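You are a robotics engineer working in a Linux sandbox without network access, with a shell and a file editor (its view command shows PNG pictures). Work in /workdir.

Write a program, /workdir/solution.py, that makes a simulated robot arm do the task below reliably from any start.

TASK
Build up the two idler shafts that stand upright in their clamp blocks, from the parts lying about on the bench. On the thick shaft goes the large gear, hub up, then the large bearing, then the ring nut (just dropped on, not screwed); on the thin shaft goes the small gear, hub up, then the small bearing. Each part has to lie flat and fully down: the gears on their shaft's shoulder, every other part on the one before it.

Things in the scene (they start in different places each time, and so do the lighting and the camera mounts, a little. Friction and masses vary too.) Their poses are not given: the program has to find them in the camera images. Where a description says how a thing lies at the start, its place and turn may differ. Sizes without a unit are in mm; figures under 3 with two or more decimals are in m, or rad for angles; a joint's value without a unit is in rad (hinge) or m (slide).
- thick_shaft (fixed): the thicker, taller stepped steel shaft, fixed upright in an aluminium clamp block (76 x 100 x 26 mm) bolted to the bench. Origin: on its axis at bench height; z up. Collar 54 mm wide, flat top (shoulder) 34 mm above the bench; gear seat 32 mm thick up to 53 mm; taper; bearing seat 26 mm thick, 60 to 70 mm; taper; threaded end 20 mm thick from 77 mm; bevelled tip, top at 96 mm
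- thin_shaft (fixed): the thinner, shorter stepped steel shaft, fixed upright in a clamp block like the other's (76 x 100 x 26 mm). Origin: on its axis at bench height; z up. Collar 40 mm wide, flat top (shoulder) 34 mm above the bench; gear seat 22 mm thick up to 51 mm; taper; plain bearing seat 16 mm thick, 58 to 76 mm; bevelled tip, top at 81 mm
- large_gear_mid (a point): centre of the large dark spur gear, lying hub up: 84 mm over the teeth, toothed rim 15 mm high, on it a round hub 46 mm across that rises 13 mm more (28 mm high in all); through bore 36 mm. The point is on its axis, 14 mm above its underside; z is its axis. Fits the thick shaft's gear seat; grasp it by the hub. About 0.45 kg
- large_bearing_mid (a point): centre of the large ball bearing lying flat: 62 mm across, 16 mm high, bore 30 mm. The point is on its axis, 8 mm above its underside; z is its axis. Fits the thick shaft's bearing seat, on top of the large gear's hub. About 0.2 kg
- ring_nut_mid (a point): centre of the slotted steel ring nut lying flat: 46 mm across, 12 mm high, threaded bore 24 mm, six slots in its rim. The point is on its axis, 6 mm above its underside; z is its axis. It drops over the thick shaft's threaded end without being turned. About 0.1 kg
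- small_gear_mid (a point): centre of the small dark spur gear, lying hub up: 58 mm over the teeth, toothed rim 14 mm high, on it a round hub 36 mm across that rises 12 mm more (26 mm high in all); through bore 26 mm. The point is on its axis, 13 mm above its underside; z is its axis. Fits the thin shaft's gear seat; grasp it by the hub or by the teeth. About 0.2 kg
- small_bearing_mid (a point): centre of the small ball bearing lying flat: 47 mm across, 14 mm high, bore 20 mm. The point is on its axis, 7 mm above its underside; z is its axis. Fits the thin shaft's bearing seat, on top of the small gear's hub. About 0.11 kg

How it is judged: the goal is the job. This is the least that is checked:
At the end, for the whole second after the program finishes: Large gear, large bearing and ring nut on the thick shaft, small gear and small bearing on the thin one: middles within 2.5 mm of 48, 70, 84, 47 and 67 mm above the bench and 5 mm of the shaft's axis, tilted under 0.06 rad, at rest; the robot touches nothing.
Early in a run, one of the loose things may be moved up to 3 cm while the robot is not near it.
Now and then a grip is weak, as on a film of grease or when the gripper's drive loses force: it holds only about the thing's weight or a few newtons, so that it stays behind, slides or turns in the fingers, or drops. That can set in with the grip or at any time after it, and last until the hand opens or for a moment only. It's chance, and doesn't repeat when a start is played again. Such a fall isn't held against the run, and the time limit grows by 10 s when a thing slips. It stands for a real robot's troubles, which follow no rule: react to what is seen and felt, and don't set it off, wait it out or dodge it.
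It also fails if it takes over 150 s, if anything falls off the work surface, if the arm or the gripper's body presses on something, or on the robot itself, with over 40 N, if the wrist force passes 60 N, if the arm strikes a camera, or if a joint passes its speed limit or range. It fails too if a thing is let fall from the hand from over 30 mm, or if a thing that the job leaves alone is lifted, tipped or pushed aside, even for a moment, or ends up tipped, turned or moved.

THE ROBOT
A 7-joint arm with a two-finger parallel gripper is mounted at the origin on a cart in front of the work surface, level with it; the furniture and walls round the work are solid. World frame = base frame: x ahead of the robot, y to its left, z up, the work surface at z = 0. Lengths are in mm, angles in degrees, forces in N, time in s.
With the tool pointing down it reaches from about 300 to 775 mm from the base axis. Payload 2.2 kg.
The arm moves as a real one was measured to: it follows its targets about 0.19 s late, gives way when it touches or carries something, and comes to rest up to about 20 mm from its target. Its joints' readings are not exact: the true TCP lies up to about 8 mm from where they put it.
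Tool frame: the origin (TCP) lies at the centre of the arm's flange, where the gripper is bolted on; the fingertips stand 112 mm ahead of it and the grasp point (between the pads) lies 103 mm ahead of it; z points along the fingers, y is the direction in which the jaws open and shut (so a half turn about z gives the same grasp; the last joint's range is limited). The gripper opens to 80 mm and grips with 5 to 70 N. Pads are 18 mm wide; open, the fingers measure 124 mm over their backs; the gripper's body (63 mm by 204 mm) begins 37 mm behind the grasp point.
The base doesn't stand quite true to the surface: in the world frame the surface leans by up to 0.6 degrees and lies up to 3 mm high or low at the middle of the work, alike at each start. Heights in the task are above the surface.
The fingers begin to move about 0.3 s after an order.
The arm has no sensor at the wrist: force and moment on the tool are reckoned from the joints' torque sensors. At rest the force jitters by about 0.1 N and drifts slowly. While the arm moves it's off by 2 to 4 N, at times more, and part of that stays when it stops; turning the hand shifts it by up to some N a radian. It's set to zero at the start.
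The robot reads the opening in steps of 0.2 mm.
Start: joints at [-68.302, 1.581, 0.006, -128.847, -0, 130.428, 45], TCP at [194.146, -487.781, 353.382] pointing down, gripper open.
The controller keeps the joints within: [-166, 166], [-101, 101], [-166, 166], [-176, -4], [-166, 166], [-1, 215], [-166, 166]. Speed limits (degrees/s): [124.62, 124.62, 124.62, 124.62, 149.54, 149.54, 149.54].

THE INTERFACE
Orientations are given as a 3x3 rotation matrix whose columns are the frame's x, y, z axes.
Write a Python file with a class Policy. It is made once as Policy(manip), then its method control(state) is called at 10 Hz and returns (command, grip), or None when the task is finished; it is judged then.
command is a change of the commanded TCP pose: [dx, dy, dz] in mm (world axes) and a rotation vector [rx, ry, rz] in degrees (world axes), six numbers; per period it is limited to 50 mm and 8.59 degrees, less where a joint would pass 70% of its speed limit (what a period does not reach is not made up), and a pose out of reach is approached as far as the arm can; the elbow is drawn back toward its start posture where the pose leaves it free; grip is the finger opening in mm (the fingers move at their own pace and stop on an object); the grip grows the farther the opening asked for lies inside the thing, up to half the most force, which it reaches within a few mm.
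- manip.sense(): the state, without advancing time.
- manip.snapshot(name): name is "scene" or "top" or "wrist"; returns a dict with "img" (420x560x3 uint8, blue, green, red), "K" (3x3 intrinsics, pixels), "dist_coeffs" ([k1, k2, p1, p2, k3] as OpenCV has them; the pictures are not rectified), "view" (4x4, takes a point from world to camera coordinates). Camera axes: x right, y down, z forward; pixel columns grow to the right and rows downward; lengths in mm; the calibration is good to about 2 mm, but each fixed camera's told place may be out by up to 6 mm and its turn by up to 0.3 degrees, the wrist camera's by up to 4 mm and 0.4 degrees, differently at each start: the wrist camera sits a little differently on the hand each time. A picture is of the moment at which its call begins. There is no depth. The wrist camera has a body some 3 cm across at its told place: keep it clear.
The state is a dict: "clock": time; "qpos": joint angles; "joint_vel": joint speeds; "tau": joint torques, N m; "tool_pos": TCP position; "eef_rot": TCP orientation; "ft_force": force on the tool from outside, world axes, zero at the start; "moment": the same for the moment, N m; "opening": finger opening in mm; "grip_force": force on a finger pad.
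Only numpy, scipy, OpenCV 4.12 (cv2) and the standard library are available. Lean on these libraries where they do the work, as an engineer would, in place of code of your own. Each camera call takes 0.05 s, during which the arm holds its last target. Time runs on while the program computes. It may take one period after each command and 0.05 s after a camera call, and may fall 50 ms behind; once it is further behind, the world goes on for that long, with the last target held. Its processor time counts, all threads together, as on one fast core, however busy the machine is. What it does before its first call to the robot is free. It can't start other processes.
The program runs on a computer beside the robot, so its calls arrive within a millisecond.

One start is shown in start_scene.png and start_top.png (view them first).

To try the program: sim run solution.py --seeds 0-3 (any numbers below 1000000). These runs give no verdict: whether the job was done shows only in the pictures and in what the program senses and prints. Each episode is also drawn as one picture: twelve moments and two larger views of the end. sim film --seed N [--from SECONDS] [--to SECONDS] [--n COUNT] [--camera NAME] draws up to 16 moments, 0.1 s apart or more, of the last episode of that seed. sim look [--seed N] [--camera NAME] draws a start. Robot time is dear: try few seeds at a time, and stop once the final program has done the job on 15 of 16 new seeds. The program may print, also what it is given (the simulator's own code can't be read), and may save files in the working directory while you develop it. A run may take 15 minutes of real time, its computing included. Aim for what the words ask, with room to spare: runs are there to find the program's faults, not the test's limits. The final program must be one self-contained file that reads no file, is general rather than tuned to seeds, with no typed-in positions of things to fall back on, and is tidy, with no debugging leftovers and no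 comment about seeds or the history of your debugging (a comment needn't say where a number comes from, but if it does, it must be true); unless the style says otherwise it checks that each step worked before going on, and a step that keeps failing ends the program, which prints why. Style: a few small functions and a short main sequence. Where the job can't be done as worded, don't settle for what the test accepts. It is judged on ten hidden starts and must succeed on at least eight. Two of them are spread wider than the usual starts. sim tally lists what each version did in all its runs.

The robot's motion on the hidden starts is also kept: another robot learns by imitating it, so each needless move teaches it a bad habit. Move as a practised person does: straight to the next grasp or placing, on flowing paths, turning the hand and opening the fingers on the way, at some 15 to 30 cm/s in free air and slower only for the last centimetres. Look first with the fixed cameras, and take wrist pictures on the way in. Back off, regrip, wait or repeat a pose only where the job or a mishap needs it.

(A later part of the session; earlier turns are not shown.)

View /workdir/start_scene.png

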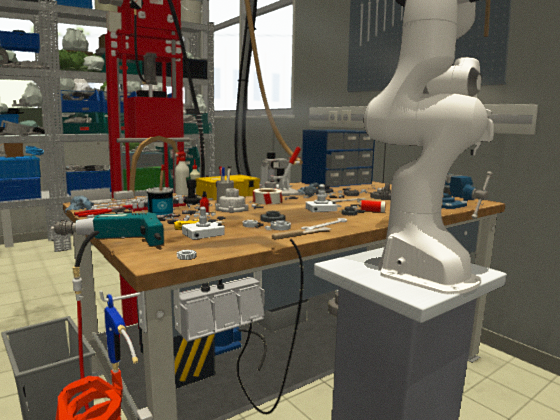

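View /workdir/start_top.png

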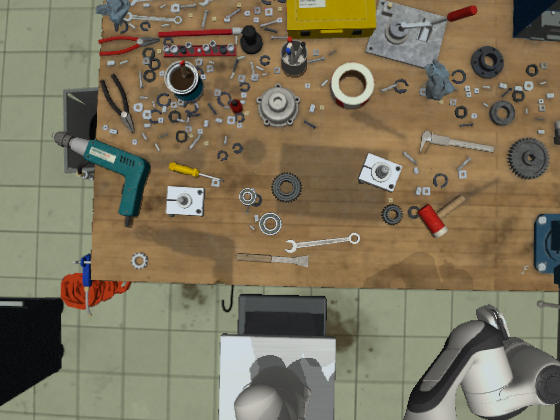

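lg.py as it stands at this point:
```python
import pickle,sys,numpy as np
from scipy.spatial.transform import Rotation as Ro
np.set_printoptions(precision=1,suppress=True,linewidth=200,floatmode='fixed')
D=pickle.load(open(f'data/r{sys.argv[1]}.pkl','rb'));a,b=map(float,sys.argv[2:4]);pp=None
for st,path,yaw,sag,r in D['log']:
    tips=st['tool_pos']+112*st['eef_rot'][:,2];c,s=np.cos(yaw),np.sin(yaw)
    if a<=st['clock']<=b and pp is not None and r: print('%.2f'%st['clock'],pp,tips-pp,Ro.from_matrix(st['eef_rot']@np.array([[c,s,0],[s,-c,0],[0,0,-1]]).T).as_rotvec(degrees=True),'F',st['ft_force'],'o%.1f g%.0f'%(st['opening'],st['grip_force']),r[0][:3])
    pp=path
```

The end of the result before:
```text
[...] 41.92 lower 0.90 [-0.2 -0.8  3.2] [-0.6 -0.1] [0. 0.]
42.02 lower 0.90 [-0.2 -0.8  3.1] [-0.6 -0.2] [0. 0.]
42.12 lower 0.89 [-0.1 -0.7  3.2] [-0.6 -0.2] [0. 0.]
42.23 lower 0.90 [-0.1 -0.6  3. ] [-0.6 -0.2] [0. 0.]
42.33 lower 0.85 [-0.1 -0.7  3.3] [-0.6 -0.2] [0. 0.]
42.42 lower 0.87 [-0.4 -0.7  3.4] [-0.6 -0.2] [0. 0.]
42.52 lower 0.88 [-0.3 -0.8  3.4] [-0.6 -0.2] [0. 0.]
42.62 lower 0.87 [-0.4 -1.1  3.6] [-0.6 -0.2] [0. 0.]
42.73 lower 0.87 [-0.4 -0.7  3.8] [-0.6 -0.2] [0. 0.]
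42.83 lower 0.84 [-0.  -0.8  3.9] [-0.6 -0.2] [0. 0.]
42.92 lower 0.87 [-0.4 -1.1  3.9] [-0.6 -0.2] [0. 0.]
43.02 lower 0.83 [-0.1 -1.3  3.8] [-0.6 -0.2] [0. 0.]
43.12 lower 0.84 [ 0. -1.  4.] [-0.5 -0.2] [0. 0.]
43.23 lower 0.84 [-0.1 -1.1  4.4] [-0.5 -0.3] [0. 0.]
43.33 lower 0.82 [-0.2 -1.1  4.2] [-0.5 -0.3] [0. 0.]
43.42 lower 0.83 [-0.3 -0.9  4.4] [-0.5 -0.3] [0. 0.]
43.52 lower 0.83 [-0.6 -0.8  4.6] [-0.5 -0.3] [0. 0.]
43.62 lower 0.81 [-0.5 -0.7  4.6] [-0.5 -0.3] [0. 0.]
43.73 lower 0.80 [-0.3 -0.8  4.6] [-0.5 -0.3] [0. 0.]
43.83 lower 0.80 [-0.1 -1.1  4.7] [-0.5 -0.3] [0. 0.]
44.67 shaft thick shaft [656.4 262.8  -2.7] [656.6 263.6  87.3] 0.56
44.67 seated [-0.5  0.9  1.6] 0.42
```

View /workdir/pics/film_20_0.png

```bash
cd /workdir; cp data/r535341.pkl data/run0.pkl; python3 lg.py 535341 0 17.9; echo; python3 lg.py 535341 34 37.5
```

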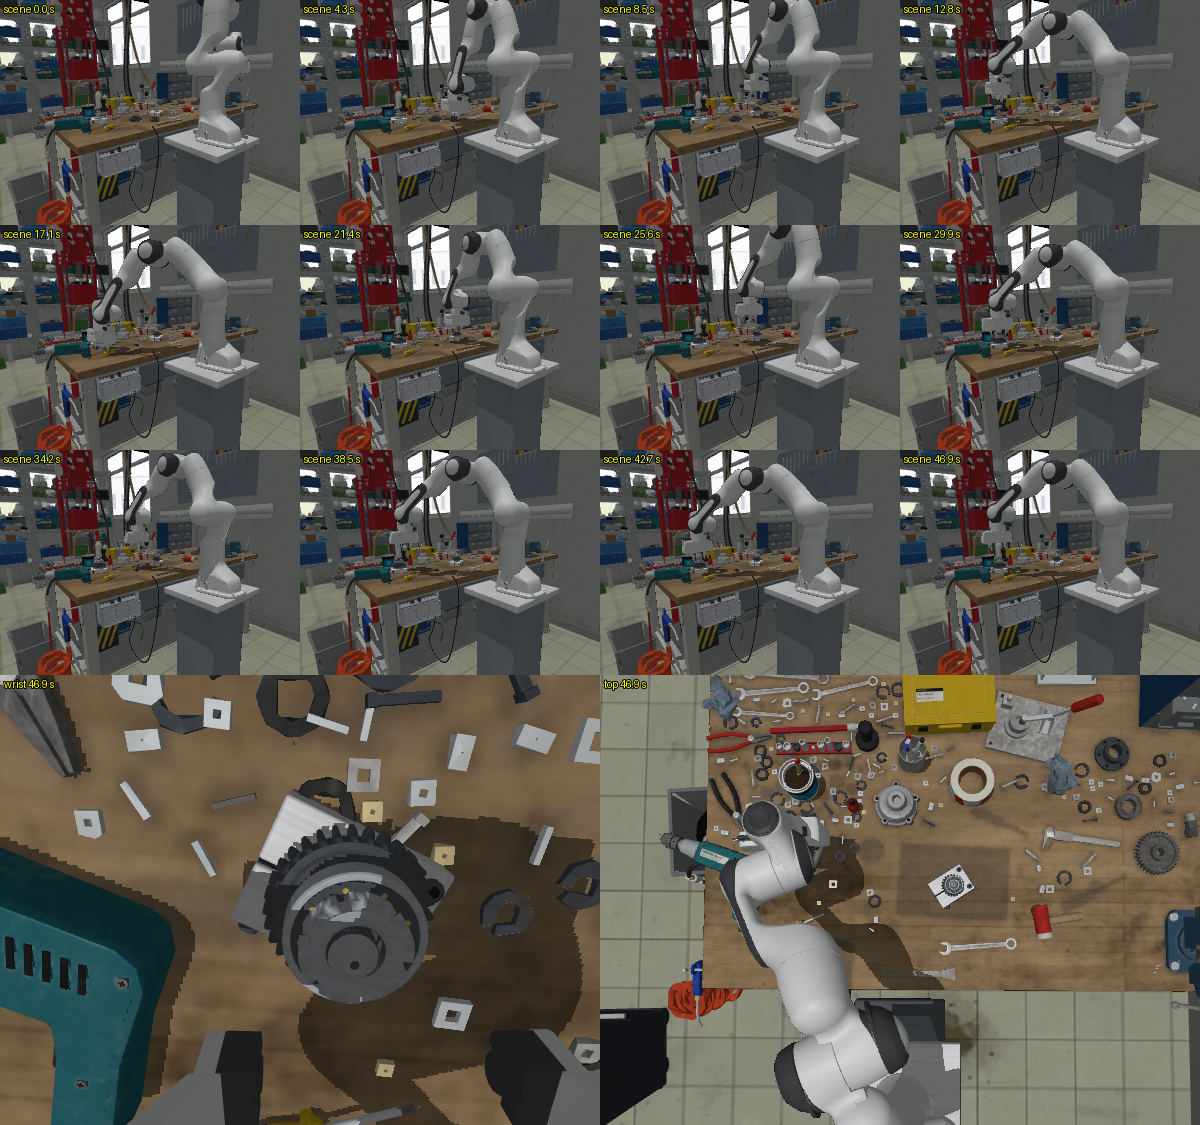

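```text
0.68 [ 200.7 -473.9  225.4] [ -6.7 -13.5  13.4] [0.3 0.1 1.7] F [-0.1 -0.8  0.8] o80.6 g0 [ 12.0  24.9 -23.0]
0.78 [ 208.1 -458.9  210.4] [-11.9 -24.8  22.6] [0.1 0.0 1.2] F [-1.9 -1.6  1.7] o80.6 g0 [  9.9  21.4 -17.0]
0.88 [ 217.8 -439.3  191.4] [-12.4 -29.8  23.9] [-0.2 -0.1  0.6] F [-0.9 -1.3  1.2] o80.6 g0 [ 5.5 14.8 -6.0]
0.97 [ 228.1 -418.4  174.1] [ -9.3 -26.7  18.7] [ 0.1 -0.0  0.5] F [ 0.4  0.5 -1.1] o74.2 g0 [  8.5  19.7 -10.8]
1.07 [ 239.0 -396.1  159.1] [ -8.2 -25.1  15.2] [0.4 0.1 0.4] F [-0.0  0.5 -1.2] o64.7 g0 [ 12.4  26.3 -11.9]
1.18 [ 250.7 -372.4  147.0] [-10.5 -30.3  14.3] [0.4 0.1 0.2] F [-0.1 -0.4 -0.6] o56.1 g0 [14.9 29.9 -5.6]
1.27 [ 263.0 -347.3  139.5] [-13.6 -36.6  10.6] [ 0.2  0.0 -0.1] F [-0.4 -1.5  0.9] o54.3 g0 [12.4 24.9  0.5]
1.38 [ 275.4 -322.2  136.7] [-13.8 -37.3   3.4] [ 0.3  0.1 -0.1] F [-1.3 -0.7 -1.6] o54.0 g0 [10.2 23.1 -1.2]
1.48 [ 287.8 -297.1  135.6] [-11.5 -34.5  -1.4] [0.4 0.3 0.2] F [-0.4  0.3 -1.5] o54.0 g0 [10.0 23.6 -1.3]
1.57 [ 300.1 -271.9  135.2] [ -9.8 -32.8  -2.4] [0.3 0.3 0.3] F [-0.6  0.5 -0.5] o54.0 g0 [12.0 25.2 -1.6]
1.68 [ 312.5 -246.8  135.1] [-10.3 -32.9  -1.7] [0.1 0.1 0.2] F [-0.1  1.1 -1.2] o54.0 g0 [13.7 25.8 -0.6]
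1.77 [ 324.9 -221.7  135.0] [-12.4 -33.3  -1.2] [0.1 0.1 0.1] F [ 0.1  0.5 -1.4] o54.0 g0 [13.2 25.3  0.1]
1.88 [ 337.2 -196.6  135.0] [-13.9 -33.1  -1.3] [0.1 0.1 0.1] F [-0.3  0.4 -1.3] o54.0 g0 [11.9 24.5  0.3]
1.98 [ 349.6 -171.5  135.0] [-13.8 -32.1  -1.3] [-0.0  0.1  0.1] F [ 0.5  1.0 -0.9] o54.0 g0 [11.4 24.3  0.2]
2.08 [ 361.9 -146.3  135.0] [-13.5 -31.1  -0.9] [-0.1  0.1  0.1] F [-0.8  0.1 -1.6] o54.0 g0 [12.1 24.7  0.0]
2.17 [ 374.3 -121.2  135.0] [-14.1 -30.8  -0.5] [-0.1  0.1  0.1] F [-0.3  0.8 -1.7] o54.0 g0 [17.3 23.6 -2.2]
2.27 [386.7 -96.1 135.0] [-16.9 -30.8  -0.7] [-0.2  0.1  0.1] F [-2.3  0.5 -0.6] o54.0 g0 [16.6 23.7 -0.8]
2.38 [398.9 -71.2 135.0] [-19.9 -30.9  -0.0] [-0.4  0.0 -0.0] F [-1.7 -0.3 -2.0] o54.0 g0 [ 9.8 15.5 -2.1]
2.48 [409.2 -50.3 135.0] [-17.9 -27.4   1.9] [-0.4 -0.4 -0.1] F [-0.5  0.2 -1.0] o54.0 g0 [  8.6  18.9 -27.1]
2.62 [421.8 -24.7 120.2] [-13.6 -22.2  17.3] [-0.2 -0.6  0.1] F [ 0.8  1.0 -0.0] o54.0 g0 [  1.7  14.9 -23.1]
2.73 [425.5 -12.7 104.6] [-11.4 -23.1  27.1] [-0.9 -0.1  0.2] F [-0.3 -0.6  0.1] o54.0 g0 [  0.3  -0.4 -24.6]
2.88 [425.5  -7.2  73.9] [-5.5 -9.3 32.7] [-1.4  0.1  0.1] F [-0.1  0.9 -1.0] o54.0 g0 [  4.9  -2.4 -19.7]
2.98 [426.4  -7.4  54.1] [-4.9 -0.0 32.9] [-0.5 -0.0  0.1] F [ 0.3  2.2 -0.2] o54.0 g0 [ -1.6   6.1 -16.9]
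3.12 [427.0  -7.5  29.7] [-2.2 -0.9 27.9] [ 0.0 -0.2 -0.1] F [ 0.8 -0.0 -2.0] o54.0 g0 [ 0.9  3.3 -2.9]
3.23 [427.8  -7.2  21.7] [-1.9 -2.9 19.0] [ 0.1  0.1 -0.3] F [ 0.3 -1.1  0.0] o54.0 g0 [-2.5 -3.4 -4.5]
3.38 [428.3  -7.0  15.7] [-1.5  1.4  7.0] [ 0.2  0.4 -0.3] F [-0.8 -0.3 -1.0] o54.0 g0 [-3.7 -2.3  2.1]
3.48 [428.1  -6.5  14.6] [-0.4  4.1  3.0] [0.3 0.4 0.1] F [-1.1  0.9 -0.1] o54.0 g0 [-0.8 -0.9 -0.8]
3.58 [428.0  -6.3  14.2] [-0.3  3.5  1.6] [0.2 0.2 0.0] F [-1.8  1.2 -0.4] o54.0 g0 [ 1.0  1.9 -3.5]
3.67 [428.0  -6.3  14.1] [0.0 0.9 1.6] [ 0.0  0.1 -0.1] F [-1.4  0.8 -0.6] o54.0 g0 [ 0.4  1.4 -1.6]
3.77 [428.0  -6.2  14.0] [ 0.1 -0.4  1.4] [-0.1  0.1 -0.2] F [-1.3  0.4 -0.8] o54.0 g0 [ 0.4 -0.4 -0.6]
3.88 [428.0  -6.2  14.0] [0.0 0.6 0.6] [-0.1  0.0 -0.1] F [-1.3  0.3 -0.8] o54.0 g0 [-0.5 -2.9  2.9]
3.98 [428.0  -6.2  14.0] [-0.4  2.1 -0.5] [-0.1  0.1  0.1] F [-1.3  0.7 -0.7] o54.0 g0 [-0.5 -1.5  2.5]
4.08 [428.0  -6.2  14.0] [-0.6  2.2 -0.9] [-0.1  0.1 -0.1] F [-1.3  1.2 -0.3] o47.9 g0 [-1.0  1.7  0.9]
4.17 [428.0  -6.2  14.0] [-0.6  0.8 -1.1] [-0.0  0.2 -0.2] F [-1.3  1.3 -0.7] o38.4 g0 [-0.6  1.9  0.8]
4.28 [428.0  -6.2  14.0] [-0.4 -0.1 -1.1] [-0.0  0.1 -0.2] F [-1.8  1.2  2.6] o34.3 g35 [ 0.4  0.2 25.7]
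4.38 [428.0  -6.2  23.0] [-0.2  0.1 -9.9] [-0.1  0.1 -0.2] F [-0.9  0.4 -3.1] o34.3 g35 [-0.4 -1.6 25.4]
4.47 [428.0  -6.2  41.0] [  1.8   1.2 -25.0] [ 0.2 -0.1 -0.3] F [-0.8  0.7 -4.7] o34.3 g35 [-2.2  0.0 29.4]
4.58 [428.0  -6.2  66.0] [  5.4   2.9 -37.9] [ 0.5  0.0 -0.4] F [-0.7  0.6 -5.3] o34.3 g35 [-3.1 -0.5 14.2]
4.67 [428.0  -6.2  89.2] [  9.3   3.8 -38.3] [ 0.6  0.3 -0.3] F [-0.7  1.4 -4.4] o34.3 g35 [ 3.0 -4.5  9.3]
4.78 [430.2  -8.2 107.7] [  9.2   4.5 -29.0] [ 0.3  0.1 -0.1] F [ 0.3 -0.2 -2.4] o34.3 g35 [ 17.0 -13.8  12.2]
4.88 [438.8 -15.7 123.1] [ -0.6   9.4 -21.5] [-0.3 -0.3  0.0] F [-1.1  1.0 -2.5] o34.3 g35 [ 24.5 -17.6   8.7]
4.97 [453.3 -28.6 134.3] [-15.0  17.1 -16.9] [-0.5 -0.4  0.1] F [-2.5  1.6 -3.8] o34.3 g35 [ 26.0 -19.0  -3.3]
5.08 [472.0 -45.1 138.5] [-26.7  23.3  -9.3] [-0.6 -0.3  0.2] F [-2.4  0.7 -2.4] o34.3 g35 [ 22.3 -18.1  -7.4]
5.17 [493.0 -63.7 136.3] [-31.5  26.0   2.8] [-0.6 -0.6  0.0] F [-2.7  0.2 -1.1] o34.3 g35 [ 18.3 -13.8   2.7]
5.28 [513.7 -81.9 135.5] [-31.3  26.1   8.3] [-0.4 -0.9 -0.2] F [-0.8  0.0 -1.5] o34.3 g35 [ 17.7 -14.8   0.7]
5.42 [ 539.8 -105.0  135.0] [-28.5  24.2   4.7] [ 0.0 -0.5 -0.2] F [ 0.2 -1.0 -2.4] o34.3 g35 [ 11.8 -14.1   2.9]
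5.53 [ 551.5 -116.7  135.0] [-25.1  23.4   0.0] [ 0.0 -0.2 -0.1] F [-0.1 -0.5 -3.4] o34.3 g35 [ 11.9 -11.9   1.4]
5.67 [ 564.4 -129.7  135.0] [-17.4  19.2  -2.3] [-0.1 -0.2  0.0] F [ 0.4 -0.3 -3.0] o34.3 g35 [-4.5 -0.3 -0.7]
5.78 [ 565.9 -133.0  134.8] [-9.0 12.9 -1.6] [-0.2 -0.2 -0.0] F [ 0.0  0.4 -2.9] o34.3 g35 [  1.7  -1.6 -35.3]
5.92 [ 566.9 -134.9  114.6] [-2.1  4.8 18.7] [-0.2 -0.1 -0.1] F [ 0.8 -0.2 -1.8] o34.3 g35 [ 0.2 -2.5  4.1]
6.03 [ 566.3 -135.8  108.1] [-2.0  4.2 18.2] [-0.1  0.2 -0.1] F [-0.3  1.1 -1.5] o34.3 g35 [ 3.1 -1.2 -2.1]
6.12 [ 566.1 -136.1  104.5] [-2.9  4.0  8.0] [ 0.2  0.5 -0.1] F [-0.5  1.3 -4.6] o34.3 g35 [-1.2  0.8  6.0]
6.22 [ 566.0 -136.3  103.1] [-2.2  2.3 -0.6] [ 0.3  0.4 -0.1] F [ 0.1 -0.0 -4.6] o34.3 g35 [-4.8  2.6  1.7]
6.33 [ 566.0 -136.3  102.6] [-0.2  0.1 -3.3] [ 0.2  0.2 -0.1] F [ 0.5  0.5 -4.2] o34.3 g35 [ -2.6   1.6 -11.4]
6.42 [ 565.9 -136.3   98.6] [ 1.0 -0.7  1.7] [ 0.1  0.1 -0.2] F [ 0.5  0.4 -2.7] o34.3 g35 [ 0.4 -0.6 -5.2]
6.53 [ 565.9 -136.3   94.6] [ 0.9 -0.2  5.4] [ 0.1  0.1 -0.1] F [ 0.2  0.4 -3.0] o34.3 g35 [ 0.7 -1.1 -6.4]
6.62 [ 565.9 -136.3   90.6] [0.6 0.7 7.5] [-0.0  0.1  0.0] F [-0.3  0.7 -2.3] o34.3 g35 [ 1.5 -1.1 -4.9]
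6.72 [ 565.9 -136.3   86.6] [0.7 1.2 7.4] [-0.1 -0.0  0.1] F [ 0.3  1.4 -2.5] o34.3 g35 [ 0.8 -0.6 -3.4]
6.83 [ 565.9 -136.3   82.6] [0.5 1.0 5.6] [ 0.0 -0.1  0.0] F [-0.5  1.3 -3.0] o34.3 g35 [ 1.9  0.4 -7.5]
6.92 [ 565.9 -136.4   76.6] [-0.4  0.2  5.5] [ 0.0  0.0 -0.1] F [-0.8  1.7 -2.7] o34.3 g35 [ 1.6  0.4 -4.2]
7.03 [ 565.9 -136.4   70.6] [-0.9 -0.6  5.9] [-0.0  0.0 -0.1] F [-0.9  0.4 -3.4] o34.3 g35 [ 0.8 -0.2 -6.3]
7.12 [ 565.9 -136.4   64.6] [-1.0 -0.1  6.3] [-0.1  0.0 -0.1] F [-1.4  1.0 -2.3] o34.3 g35 [ 0.2 -1.0 -6.6]
7.22 [ 566.0 -136.4   58.6] [-0.5  0.9  7.0] [-0.0  0.0  0.0] F [-0.5  1.5 -2.6] o34.3 g35 [-0.4 -0.6 -6.6]
7.33 [ 566.0 -136.4   52.6] [0.1 1.2 7.5] [ 0.0 -0.0  0.0] F [ 0.0  0.6 -2.9] o34.3 g35 [-1.2  0.5  1.9]
7.42 [ 566.0 -136.4   49.9] [0.3 0.4 4.1] [-0.0 -0.0 -0.0] F [-0.1  0.2 -3.6] o34.3 g35 [-3.1  1.5  3.0]
7.53 [ 566.0 -136.4   48.9] [ 0.0 -0.3  0.2] [-0.1  0.0 -0.1] F [-4.9  2.1 16.2] o34.3 g35 [-2.5 -0.7 -6.5]
7.62 [ 566.0 -136.7   49.1] [0.6 0.4 0.3] [-0.1 -0.0 -0.0] F [ 0.7  0.9 -3.3] o34.3 g35 [-0.4 -1.2  0.5]
7.72 [ 566.0 -136.7   49.1] [0.5 0.6 0.1] [-0.1 -0.0  0.0] F [1.0 1.2 0.1] o34.3 g35 [-0.2  0.6  0.5]
7.83 [ 566.0 -136.7   49.1] [0.5 0.5 0.1] [-0.0 -0.0  0.0] F [1.0 1.6 0.4] o34.3 g35 [-0.2  0.6  0.1]
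7.92 [ 566.0 -136.7   49.1] [0.4 0.1 0.1] [ 0.0 -0.0  0.0] F [ 1.5  1.1 -0.7] o40.6 g0 [-1.0  1.2 23.2]
8.03 [ 566.0 -136.7   58.1] [ 0.2 -0.6 -8.9] [-0.1  0.0  0.0] F [ 1.3  0.7 -0.5] o49.9 g0 [-0.8  0.3 25.9]
8.12 [ 566.0 -136.7   76.1] [  1.1  -0.8 -24.8] [-0.1 -0.2 -0.0] F [ 0.8  1.1 -2.4] o53.6 g0 [-1.4 -0.6 26.2]
8.22 [ 566.0 -136.7   99.3] [  2.3  -0.9 -36.9] [-0.1 -0.2 -0.1] F [-0.4  0.5 -2.0] o54.0 g0 [-1.1  0.9  6.8]
8.32 [ 566.0 -136.7  117.8] [  3.3  -1.6 -33.7] [-0.0  0.0  0.6] F [-0.7 -0.8 -0.0] o54.0 g0 [-6.0 34.3  3.6]
8.53 [ 563.0 -117.8  138.8] [  8.4 -21.4 -12.0] [-0.3 -0.4  0.9] F [ 0.4 -0.9  1.0] o54.0 g0 [-3.6 26.9  9.3]
8.62 [560.0 -99.2 146.3] [  9.5 -31.5 -13.8] [-0.2 -0.6  1.0] F [-0.3 -2.7 -0.4] o54.0 g0 [-3.1 21.8  2.6]
8.72 [556.3 -75.8 146.1] [  9.4 -32.4 -13.1] [-0.0 -0.2  0.8] F [-0.2 -1.2 -0.6] o54.0 g0 [-5.5 22.9 -8.4]
8.82 [552.0 -48.1 139.2] [ 11.0 -30.1  -4.4] [0.1 0.1 0.6] F [-0.2  0.8 -0.8] o60.2 g0 [-4.8 20.6  5.9]
8.93 [547.6 -20.5 136.6] [ 10.9 -28.7  -0.7] [0.2 0.4 0.3] F [0.2 0.6 0.3] o63.6 g0 [-3.3 26.8 -4.2]
9.03 [543.3   6.5 135.6] [  9.4 -30.7   0.0] [0.3 0.5 0.1] F [-1.6 -0.9 -0.9] o64.0 g0 [-3.2 27.6 -2.7]
9.18 [537.9  40.4 135.0] [  7.9 -32.2   0.5] [ 0.3  0.2 -0.1] F [-0.3  0.9  0.3] o64.0 g0 [ -7.4  23.9 -19.4]
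9.28 [533.4  58.7 126.8] [  8.6 -32.4   7.4] [ 0.0  0.2 -0.1] F [-0.4 -0.3  1.9] o64.0 g0 [ -3.7   3.1 -31.8]
9.43 [526.0  72.4  99.7] [  7.2 -15.8  26.2] [-0.4 -0.0 -0.0] F [-1.1  0.9 -0.3] o64.0 g0 [  6.3  -3.8 -32.2]
9.53 [524.8  74.9  76.9] [ 1.7 -4.3 36.9] [-0.2 -0.3  0.1] F [0.1 1.2 0.7] o64.0 g0 [ 5.9  0.7 -8.9]
9.68 [526.7  72.0  51.2] [-5.1  2.3 28.1] [ 0.3 -0.2  0.2] F [-0.9 -1.0 -0.1] o64.0 g0 [  1.6   9.5 -15.6]
9.78 [527.7  72.5  36.4] [-7.5 -2.4 21.0] [0.2 0.3 0.2] F [-1.1 -1.3 -1.3] o64.0 g0 [-1.5  0.2 -9.6]
9.93 [528.3  72.8  21.8] [-3.5 -3.6 14.7] [-0.2  0.3 -0.0] F [ 0.3 -1.1  0.9] o64.0 g0 [ 0.0 -1.7  2.8]
10.03 [528.5  73.9  20.3] [-1.8 -0.1  7.4] [-0.1  0.2  0.1] F [-1.1 -0.5 -0.7] o64.0 g0 [ 0.0 -4.2 -9.4]
10.12 [528.6  74.3  18.5] [-1.5  2.4  3.8] [0.0 0.2 0.3] F [-0.2  1.4  0.1] o64.0 g0 [0.1 0.3 1.0]
10.22 [528.7  74.5  17.8] [-1.1  1.8  1.7] [0.1 0.1 0.2] F [-0.1  0.4  0.3] o64.0 g0 [-1.0  1.8  2.5]
10.32 [528.7  74.5  17.5] [-0.9 -0.3 -0.5] [0.0 0.1 0.0] F [0.1 0.1 0.5] o64.0 g0 [-1.4  1.5  2.8]
10.43 [528.7  74.5  17.4] [-0.9 -1.5 -1.3] [-0.1  0.2 -0.1] F [-0.1 -0.2  0.2] o64.0 g0 [-0.1  0.3 -0.2]
10.53 [528.7  74.5  17.4] [-0.7 -1.0 -1.1] [-0.0  0.1 -0.0] F [-0.2  0.2  0.2] o64.0 g0 [-0.9 -1.3  0.5]
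10.62 [528.7  74.5  17.4] [-0.7  0.1 -1.0] [-0.0  0.1  0.1] F [-0.2  0.3  0.6] o64.0 g0 [ 0.0 -1.9  0.3]
10.72 [528.7  74.5  17.3] [-0.8  0.8 -1.0] [-0.0  0.1  0.2] F [-0.1  0.1  0.5] o57.9 g0 [ 0.0 -0.6  0.3]
10.82 [528.7  74.5  17.3] [-0.7  0.4 -1.0] [-0.1  0.1  0.2] F [-0.1  0.1  0.7] o48.4 g0 [-0.3  0.9  0.2]
10.93 [528.7  74.5  17.3] [-0.5 -0.1 -0.9] [-0.1  0.1  0.1] F [-0.3  1.0 -0.3] o44.7 g36 [-0.1 -0.4 30.7]
11.03 [528.7  74.5  26.3] [-0.5 -0.1 -9.9] [-0.1  0.1  0.0] F [ 0.1  0.8 -1.7] o44.7 g36 [-0.8 -0.4 25.6]
11.12 [528.7  74.5  44.3] [  0.5  -0.1 -25.7] [ 0.0 -0.0 -0.2] F [-0.7  0.2 -7.4] o44.7 g36 [-1.7 -0.0 30.2]
11.22 [528.7  74.5  69.3] [  2.7  -0.8 -39.2] [-0.0  0.0 -0.3] F [-0.9  0.1 -8.7] o44.7 g36 [-2.7  1.9 12.8]
11.32 [528.7  74.5  92.0] [  6.0  -1.9 -38.9] [-0.2  0.2 -1.1] F [-1.5 -0.6 -8.6] o44.7 g36 [ 3.8 10.4  8.7]
11.43 [531.4  78.6 109.8] [  6.7  -5.9 -28.2] [-0.2 -0.1 -1.6] F [ 0.6 -0.6 -5.7] o44.7 g36 [11.4 18.1 10.4]
11.53 [538.8  89.6 124.5] [  0.4 -13.6 -19.1] [-0.3 -0.4 -1.0] F [-0.5 -0.5 -4.2] o44.7 g36 [20.9 22.2  4.4]
11.62 [550.6 107.1 134.7] [-11.9 -21.9 -14.4] [-0.2 -0.4 -0.4] F [-2.0 -0.7 -4.3] o44.7 g36 [21.9 21.9 -2.3]
11.72 [565.2 128.9 137.5] [-22.6 -28.0  -8.0] [-0.2 -0.2  0.3] F [-1.0 -1.0 -5.6] o44.7 g36 [16.7 21.2 -1.8]
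11.82 [580.9 152.1 136.0] [-26.6 -30.6   0.8] [-0.1 -0.3  0.1] F [-0.7 -0.2 -5.2] o44.7 g36 [14.2 21.6  2.4]
11.93 [596.5 175.4 135.4] [-26.1 -31.0   4.6] [ 0.1 -0.5 -0.2] F [ 0.5  0.6 -4.7] o44.7 g36 [18.7 29.5  0.2]
12.07 [619.9 210.2 135.0] [-27.0 -33.2   2.8] [ 0.3 -0.2 -0.1] F [ 0.2  1.1 -5.9] o44.7 g36 [14.7 22.0  1.9]
12.18 [632.6 229.1 135.0] [-27.3 -33.5   0.2] [ 0.3  0.1 -0.1] F [-1.4 -0.6 -7.4] o44.7 g36 [11.7 18.2  0.2]
12.32 [647.9 252.0 135.0] [-21.8 -25.9  -0.1] [0.1 0.1 0.0] F [-0.8  2.7 -5.3] o44.7 g36 [ 1.7  5.2 -0.1]
12.43 [652.9 261.0 135.0] [-16.1 -17.7  -0.2] [0.1 0.0 0.1] F [-0.5  0.9 -6.1] o44.7 g36 [3.0 1.9 0.7]
12.57 [656.1 266.8 135.0] [-8.4 -5.8 -1.5] [0.2 0.0 0.1] F [ 0.7  2.0 -5.2] o44.7 g36 [ 2.9 -4.2 -1.8]
12.68 [657.6 265.5 133.7] [-5.9 -0.2 -1.6] [0.2 0.1 0.2] F [-0.1  1.5 -6.0] o44.7 g36 [ -0.3   5.8 -17.0]
12.78 [658.1 265.0 125.6] [-2.7  0.2  5.5] [0.1 0.1 0.1] F [ 0.2  1.7 -5.1] o44.7 g36 [-2.2  0.6  5.4]
12.88 [658.3 264.8 121.5] [-0.4 -1.5  5.9] [ 0.0  0.1 -0.1] F [ 0.8  0.3 -4.4] o44.7 g36 [-2.5 -0.7  1.0]
12.97 [658.4 264.8 119.9] [-1.0 -2.0  1.0] [-0.2  0.5 -0.1] F [ 0.8 -0.5 -5.9] o44.7 g36 [-0.6 -1.5 -7.4]
13.07 [658.4 264.7 115.9] [-1.7 -0.5  1.9] [-0.2  0.5 -0.0] F [ 0.7 -0.0 -5.6] o44.7 g36 [ 1.0 -1.6 -5.1]
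13.18 [658.4 264.7 111.9] [-0.8  1.1  5.2] [-0.1  0.1  0.1] F [ 0.3  0.5 -4.7] o44.7 g36 [-0.1 -0.2 -6.4]
13.28 [658.4 264.7 107.9] [-0.1  1.1  7.1] [-0.1 -0.1  0.1] F [ 0.1 -0.5 -5.0] o44.7 g36 [ 0.1  0.7 -4.3]
13.38 [658.4 264.7 103.9] [ 0.0 -0.1  6.5] [-0.2  0.0  0.0] F [-0.7 -0.1 -4.8] o44.7 g36 [ 0.3  0.9 -2.9]
13.47 [658.4 264.7  99.9] [-0.1 -0.9  4.4] [-0.2  0.1 -0.0] F [-1.7  0.2 -5.3] o44.7 g36 [ 0.7  0.2 -7.5]
13.57 [658.4 264.7  93.9] [-0.1 -0.7  4.8] [-0.1  0.1 -0.0] F [-1.2  0.2 -5.3] o44.7 g36 [ 1.1 -0.0 -4.4]
13.68 [658.4 264.7  87.9] [-0.2 -0.3  5.6] [-0.1  0.0  0.0] F [-1.0 -0.1 -5.3] o44.7 g36 [ 1.4  0.3 -6.5]
13.78 [658.4 264.7  81.9] [-0.4 -0.2  6.2] [-0.2 -0.0  0.0] F [-0.2  0.2 -5.5] o44.7 g36 [ 1.1  0.6 -6.4]
13.88 [658.4 264.7  75.9] [-0.8 -0.5  6.6] [-0.2  0.0 -0.0] F [-0.6  1.0 -4.7] o44.7 g36 [ 0.7  0.4 -6.3]
13.97 [658.4 264.7  69.9] [-0.9 -0.6  6.7] [-0.2  0.0 -0.1] F [-1.9  0.8 -4.3] o44.7 g36 [ 0.2  0.1 -6.1]
14.07 [658.4 264.7  63.9] [-0.5 -0.5  6.6] [-0.2  0.0 -0.1] F [-0.9  1.3 -4.9] o44.7 g36 [-0.6 -0.4 -6.1]
14.18 [658.4 264.7  57.9] [-0.1  0.1  6.4] [-0.1 -0.0 -0.0] F [-0.9  1.1 -4.6] o44.7 g36 [-1.5 -0.8 -3.3]
14.28 [658.4 264.7  53.0] [-0.1  0.1  5.1] [-0.1  0.0 -0.0] F [-1.1  0.8 -5.0] o44.7 g36 [-0.8 -0.2  3.1]
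14.38 [658.4 264.7  51.1] [-0.5  0.1  1.2] [-0.1  0.0  0.0] F [-0.8  1.0 -5.4] o44.7 g36 [-0.1 -0.3  1.2]
14.47 [658.4 264.7  50.4] [0.1 0.5 1.6] [-0.1 -0.1  0.0] F [-0.7  0.0 -4.9] o44.7 g36 [ 0.7  0.3 -4.9]
14.57 [658.4 264.7  50.2] [0.2 0.3 1.8] [-0.1 -0.1 -0.0] F [-1.1  0.3 -4.9] o44.7 g36 [ 0.6  0.1 -1.4]
14.68 [658.4 264.7  50.1] [0.0 0.3 1.7] [-0.1 -0.1 -0.0] F [-0.9  0.3 -3.3] o44.7 g36 [-1.8 -0.3 -5.6]
14.78 [658.5 265.0  51.8] [-0.0  0.0 -0.1] [-0.1 -0.1 -0.0] F [-1.4  0.2 -2.3] o44.7 g36 [-0.2 -0.1  0.7]
14.88 [658.5 265.0  51.8] [-0.1  0.0 -0.2] [-0.1 -0.1 -0.0] F [-1.9 -0.2  0.4] o44.7 g36 [-0.1 -0.1  0.4]
14.97 [658.5 265.0  51.8] [-0.1  0.0 -0.2] [-0.1 -0.1 -0.0] F [-2.1 -0.3  0.7] o44.7 g36 [-0.1 -0.1  0.1]
15.07 [658.5 265.0  51.8] [ 0.1 -0.1 -0.1] [-0.1 -0.1 -0.0] F [-1.0 -0.1 -0.1] o50.8 g0 [-2.8 -0.8 23.2]
15.18 [658.5 265.0  60.8] [ 0.3 -0.2 -9.0] [-0.1 -0.1 -0.0] F [-1.3 -0.2 -0.2] o60.2 g0 [-1.8 -0.6 25.7]
15.28 [658.5 265.0  78.8] [  1.7   0.3 -24.2] [ 0.0 -0.2 -0.0] F [-1.0 -0.4 -2.0] o63.6 g0 [-1.8 -1.2 24.7]
15.38 [658.5 265.0 101.5] [  3.2   0.9 -35.4] [ 0.0 -0.2 -0.0] F [-1.0 -0.7 -3.2] o64.0 g0 [-1.5 -0.7  6.3]
15.47 [658.5 265.0 119.4] [  4.5   1.5 -31.3] [ 0.0 -0.2 -4.0] F [-1.6 -0.1 -1.6] o64.0 g0 [-31.7   9.9   1.2]
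15.72 [640.1 270.6 139.8] [23.6 -3.6 -6.6] [ 0.2 -0.5 -5.5] F [2.6 0.9 0.9] o64.0 g0 [-28.1   5.7   6.2]
15.88 [612.9 276.8 142.0] [ 34.8  -6.1 -11.9] [-0.1  0.3 -2.0] F [-0.7  0.7 -0.4] o64.0 g0 [-18.0   2.3  -6.7]
15.97 [595.1 280.4 134.5] [36.5 -2.5 -7.3] [-0.1  0.3 -1.1] F [-0.0  2.0 -1.0] o64.7 g0 [ -9.4  -2.5 -36.9]
16.12 [574.9 283.6 104.2] [28.3  4.3 21.3] [ 0.1 -0.1 -0.2] F [-2.0  1.8  0.5] o64.9 g0 [  4.0   2.0 -33.6]
16.23 [570.0 285.0  81.3] [17.9  4.2 36.2] [ 0.1 -0.2  0.2] F [-1.5  1.4  3.0] o64.9 g0 [  0.0   6.1 -31.0]
16.38 [569.1 285.7  43.8] [ 4.1 -1.5 39.9] [0.2 0.1 0.3] F [-2.9 -0.0 -0.0] o64.9 g0 [  1.8   5.8 -11.8]
16.48 [569.4 286.6  26.1] [ 0.5 -3.9 32.7] [0.2 0.2 0.2] F [ 0.7  1.1 -0.4] o64.9 g0 [  1.3   0.2 -10.5]
16.62 [569.6 287.1   8.5] [-3.0 -3.2 17.3] [0.1 0.2 0.0] F [-1.9  0.8 -1.9] o64.9 g0 [0.9 0.7 2.4]
16.73 [569.4 288.2   5.8] [-3.1 -1.5  8.0] [0.0 0.2 0.0] F [-1.7  1.2 -2.1] o64.9 g0 [ -0.3  -1.5 -11.9]
16.82 [569.2 289.0   3.0] [-1.5 -0.0  5.4] [0.1 0.2 0.1] F [-1.1  0.9 -1.8] o64.9 g0 [-3.7 -0.9 -0.4]
16.93 [569.1 289.3   2.0] [0.6 0.5 4.6] [0.2 0.1 0.1] F [-0.3  0.4 -0.7] o64.9 g0 [-2.2  0.4 -0.5]
17.02 [569.0 289.4   1.6] [ 1.0 -0.5  2.0] [ 0.1 -0.0  0.1] F [-1.0 -0.1 -0.5] o64.9 g0 [-0.1  0.8  3.8]
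17.12 [569.0 289.4   1.5] [ 0.5 -1.5 -0.5] [-0.0  0.0  0.1] F [-0.7  0.1 -0.2] o64.9 g0 [ 0.3 -0.6  2.1]
17.23 [569.0 289.4   1.4] [ 0.1 -1.2 -1.1] [-0.1  0.0  0.1] F [-0.9  0.3 -0.3] o64.9 g0 [-0.7 -0.7  0.1]
17.32 [569.0 289.5   1.4] [-0.2 -0.6 -1.0] [-0.1  0.0  0.2] F [-0.9  0.2 -0.7] o64.9 g0 [ 0.3 -0.2  0.3]
17.43 [569.0 289.5   1.4] [-0.2 -0.5 -1.1] [-0.1  0.0  0.2] F [-0.9 -0.2 -0.4] o58.8 g0 [0.1 0.2 0.2]
17.52 [569.0 289.5   1.4] [-0.2 -0.5 -1.0] [-0.1  0.0  0.2] F [-0.7  0.0 -0.5] o49.3 g0 [-0.1 -0.0 -0.2]
17.62 [569.0 289.5   1.4] [-0.2 -0.5 -1.0] [-0.1  0.0  0.2] F [-1.1 -0.2 -0.7] o47.2 g35 [-0.9 -0.6 24.9]
17.73 [569.0 289.5  10.4] [ -0.2  -0.5 -10.0] [-0.1  0.0  0.1] F [-1.3  0.0 -2.3] o47.2 g35 [-0.5 -0.8 25.5]
17.82 [569.0 289.5  28.4] [  1.3   0.2 -24.8] [ 0.0 -0.2  0.1] F [-1.5  0.4 -3.6] o47.2 g35 [-1.7 -1.4 29.0]

34.08 [626.7 -18.6 115.8] [ 5.2 21.0 13.8] [ 0.0  0.4 -0.3] F [-6.7 -3.1  0.5] o64.0 g0 [ -1.6 -20.2 -19.2]
34.17 [624.4 -33.6 101.2] [ 4.4 22.5 22.9] [-0.1 -0.0 -0.2] F [-5.5 -1.8  1.9] o64.0 g0 [  5.9 -18.1 -17.7]
34.33 [621.9 -49.7  78.0] [-1.4 19.9 22.3] [-0.3  0.1  0.2] F [-6.4 -2.5 -1.1] o64.0 g0 [  1.2   2.2 -30.1]
34.42 [620.5 -53.1  57.4] [-2.9 11.2 26.3] [-0.2  0.3  0.2] F [-5.5 -3.7  0.4] o64.0 g0 [  0.6   6.2 -21.0]
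34.58 [620.0 -51.7  27.4] [-4.1 -3.2 27.5] [-0.0  0.2 -0.0] F [-6.2 -3.7  0.6] o64.0 g0 [-0.1  0.2 -4.4]
34.67 [619.7 -50.9  16.0] [-4.3 -4.7 19.6] [-0.1  0.3 -0.0] F [-6.5 -1.4  1.4] o64.0 g0 [ -0.4  -2.6 -10.3]
34.83 [619.6 -50.4   5.0] [-3.7 -1.9  9.2] [-0.2  0.4  0.3] F [-6.0 -2.7 -0.6] o64.0 g0 [-0.2  0.8  2.1]
34.92 [619.7 -49.8   3.9] [-2.8 -1.9  3.2] [-0.2  0.3  0.4] F [-5.2 -2.9 -0.7] o64.0 g0 [-1.8  1.2 -2.8]
35.02 [619.7 -49.6   3.5] [-2.0 -2.2  0.0] [-0.2  0.2  0.3] F [-5.6 -2.2 -1.1] o64.0 g0 [-1.7  0.8  1.0]
35.12 [619.7 -49.5   3.4] [-1.9 -2.2 -0.9] [-0.1  0.3  0.3] F [-5.7 -2.4 -1.2] o64.0 g0 [ 1.0  0.2 -0.9]
35.23 [619.8 -49.4   3.3] [-2.0 -2.2 -0.9] [-0.1  0.3  0.2] F [-5.5 -2.3 -0.9] o64.0 g0 [ 0.5 -0.2 -0.6]
35.33 [619.8 -49.4   3.3] [-1.9 -2.2 -0.8] [-0.1  0.3  0.1] F [-5.8 -2.3 -1.0] o64.0 g0 [ 0.3 -0.2 -0.4]
35.42 [619.8 -49.4   3.3] [-1.7 -2.1 -0.8] [-0.1  0.2  0.1] F [-5.7 -2.7 -1.0] o64.0 g0 [ 0.1  0.0 -0.0]
35.52 [619.8 -49.4   3.3] [-1.6 -1.9 -0.7] [-0.1  0.2  0.1] F [-5.7 -2.7 -0.9] o64.0 g0 [ 0.2 -0.0  0.1]
35.62 [619.8 -49.4   3.3] [-1.6 -1.7 -0.8] [-0.1  0.2  0.1] F [-5.6 -2.8 -0.8] o64.0 g0 [-0.0 -0.1  0.6]
35.73 [619.8 -49.4   3.3] [-1.7 -1.5 -1.0] [-0.1  0.2  0.1] F [-5.5 -2.6 -1.0] o64.0 g0 [-0.0 -0.2  0.3]
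35.83 [619.8 -49.4   3.3] [-1.6 -1.3 -1.0] [-0.1  0.2  0.1] F [-6.2 -2.6 -1.1] o64.0 g0 [0.1 0.1 0.1]
35.92 [619.8 -49.4   3.3] [-1.6 -1.2 -1.0] [-0.1  0.2  0.1] F [-6.1 -2.9 -1.0] o64.0 g0 [0.1 0.2 0.1]
36.02 [619.8 -49.4   3.3] [-1.6 -1.2 -1.0] [-0.1  0.2  0.1] F [-6.2 -3.0 -0.5] o64.0 g0 [ 0.1 -0.1  0.2]
36.12 [619.8 -49.4   3.3] [-1.5 -1.0 -0.9] [-0.1  0.2  0.1] F [-5.8 -2.9 -0.7] o64.0 g0 [-0.0 -0.3  0.1]
36.23 [619.8 -49.4   3.3] [-1.4 -0.8 -0.9] [-0.1  0.2  0.1] F [-5.6 -2.6 -0.6] o64.0 g0 [-0.0 -0.1 -0.0]
36.33 [619.8 -49.4   3.3] [-1.3 -0.7 -0.8] [-0.1  0.2  0.1] F [-5.9 -2.7 -0.9] o64.0 g0 [0.0 0.2 0.1]
36.42 [619.8 -49.4   3.3] [-1.3 -0.7 -0.8] [-0.1  0.2  0.1] F [-6.0 -2.8 -0.8] o64.0 g0 [ 0.0 -0.1  0.1]
36.52 [619.8 -49.4   3.3] [-1.3 -0.6 -0.8] [-0.1  0.2  0.1] F [-6.0 -2.7 -0.8] o57.9 g0 [-0.0 -0.0  0.2]
36.62 [619.8 -49.4   3.3] [-1.2 -0.5 -0.7] [-0.0  0.2  0.1] F [-6.3 -2.1 -0.9] o48.4 g0 [ 0.1 -0.5  0.0]
36.73 [619.8 -49.4   3.3] [-1.2 -0.4 -0.7] [-0.0  0.2  0.1] F [-6.2 -2.7 -1.1] o45.9 g35 [-2.7  0.6 25.9]
36.83 [619.8 -49.4  12.3] [-1.1 -0.4 -9.7] [-0.0  0.1  0.1] F [-6.2 -2.4 -1.6] o45.9 g35 [-1.8  0.4 26.3]
36.92 [619.8 -49.4  30.3] [  0.4  -0.5 -25.2] [-0.1 -0.1  0.1] F [-6.4 -2.2 -3.7] o45.9 g35 [-2.5  0.3 30.3]
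37.02 [619.8 -49.4  55.3] [  4.1  -0.5 -38.6] [-0.0 -0.5  0.0] F [-6.3 -2.1 -5.0] o45.9 g35 [-2.6  0.2 18.8]
37.12 [619.8 -49.4  80.3] [  7.2  -0.3 -40.7] [ 0.1 -0.4 -0.0] F [-5.6 -2.7 -1.5] o45.9 g35 [-2.4  0.1 10.1]
37.23 [619.8 -49.4 100.7] [  9.6   0.1 -31.6] [ 0.2 -0.3 -0.0] F [-5.7 -3.6 -0.1] o45.9 g35 [ 1.9 19.8 11.7]
37.33 [620.7 -41.2 117.6] [  7.9  -7.6 -22.5] [ 0.3 -0.5 -0.1] F [-5.9 -3.5 -0.4] o45.9 g35 [ 4.5 23.4 11.6]
37.42 [622.5 -24.8 130.9] [  3.1 -20.5 -18.4] [ 0.2 -0.5 -0.2] F [-5.5 -5.3 -0.0] o45.9 g35 [ 6.3 25.9  4.4]
```

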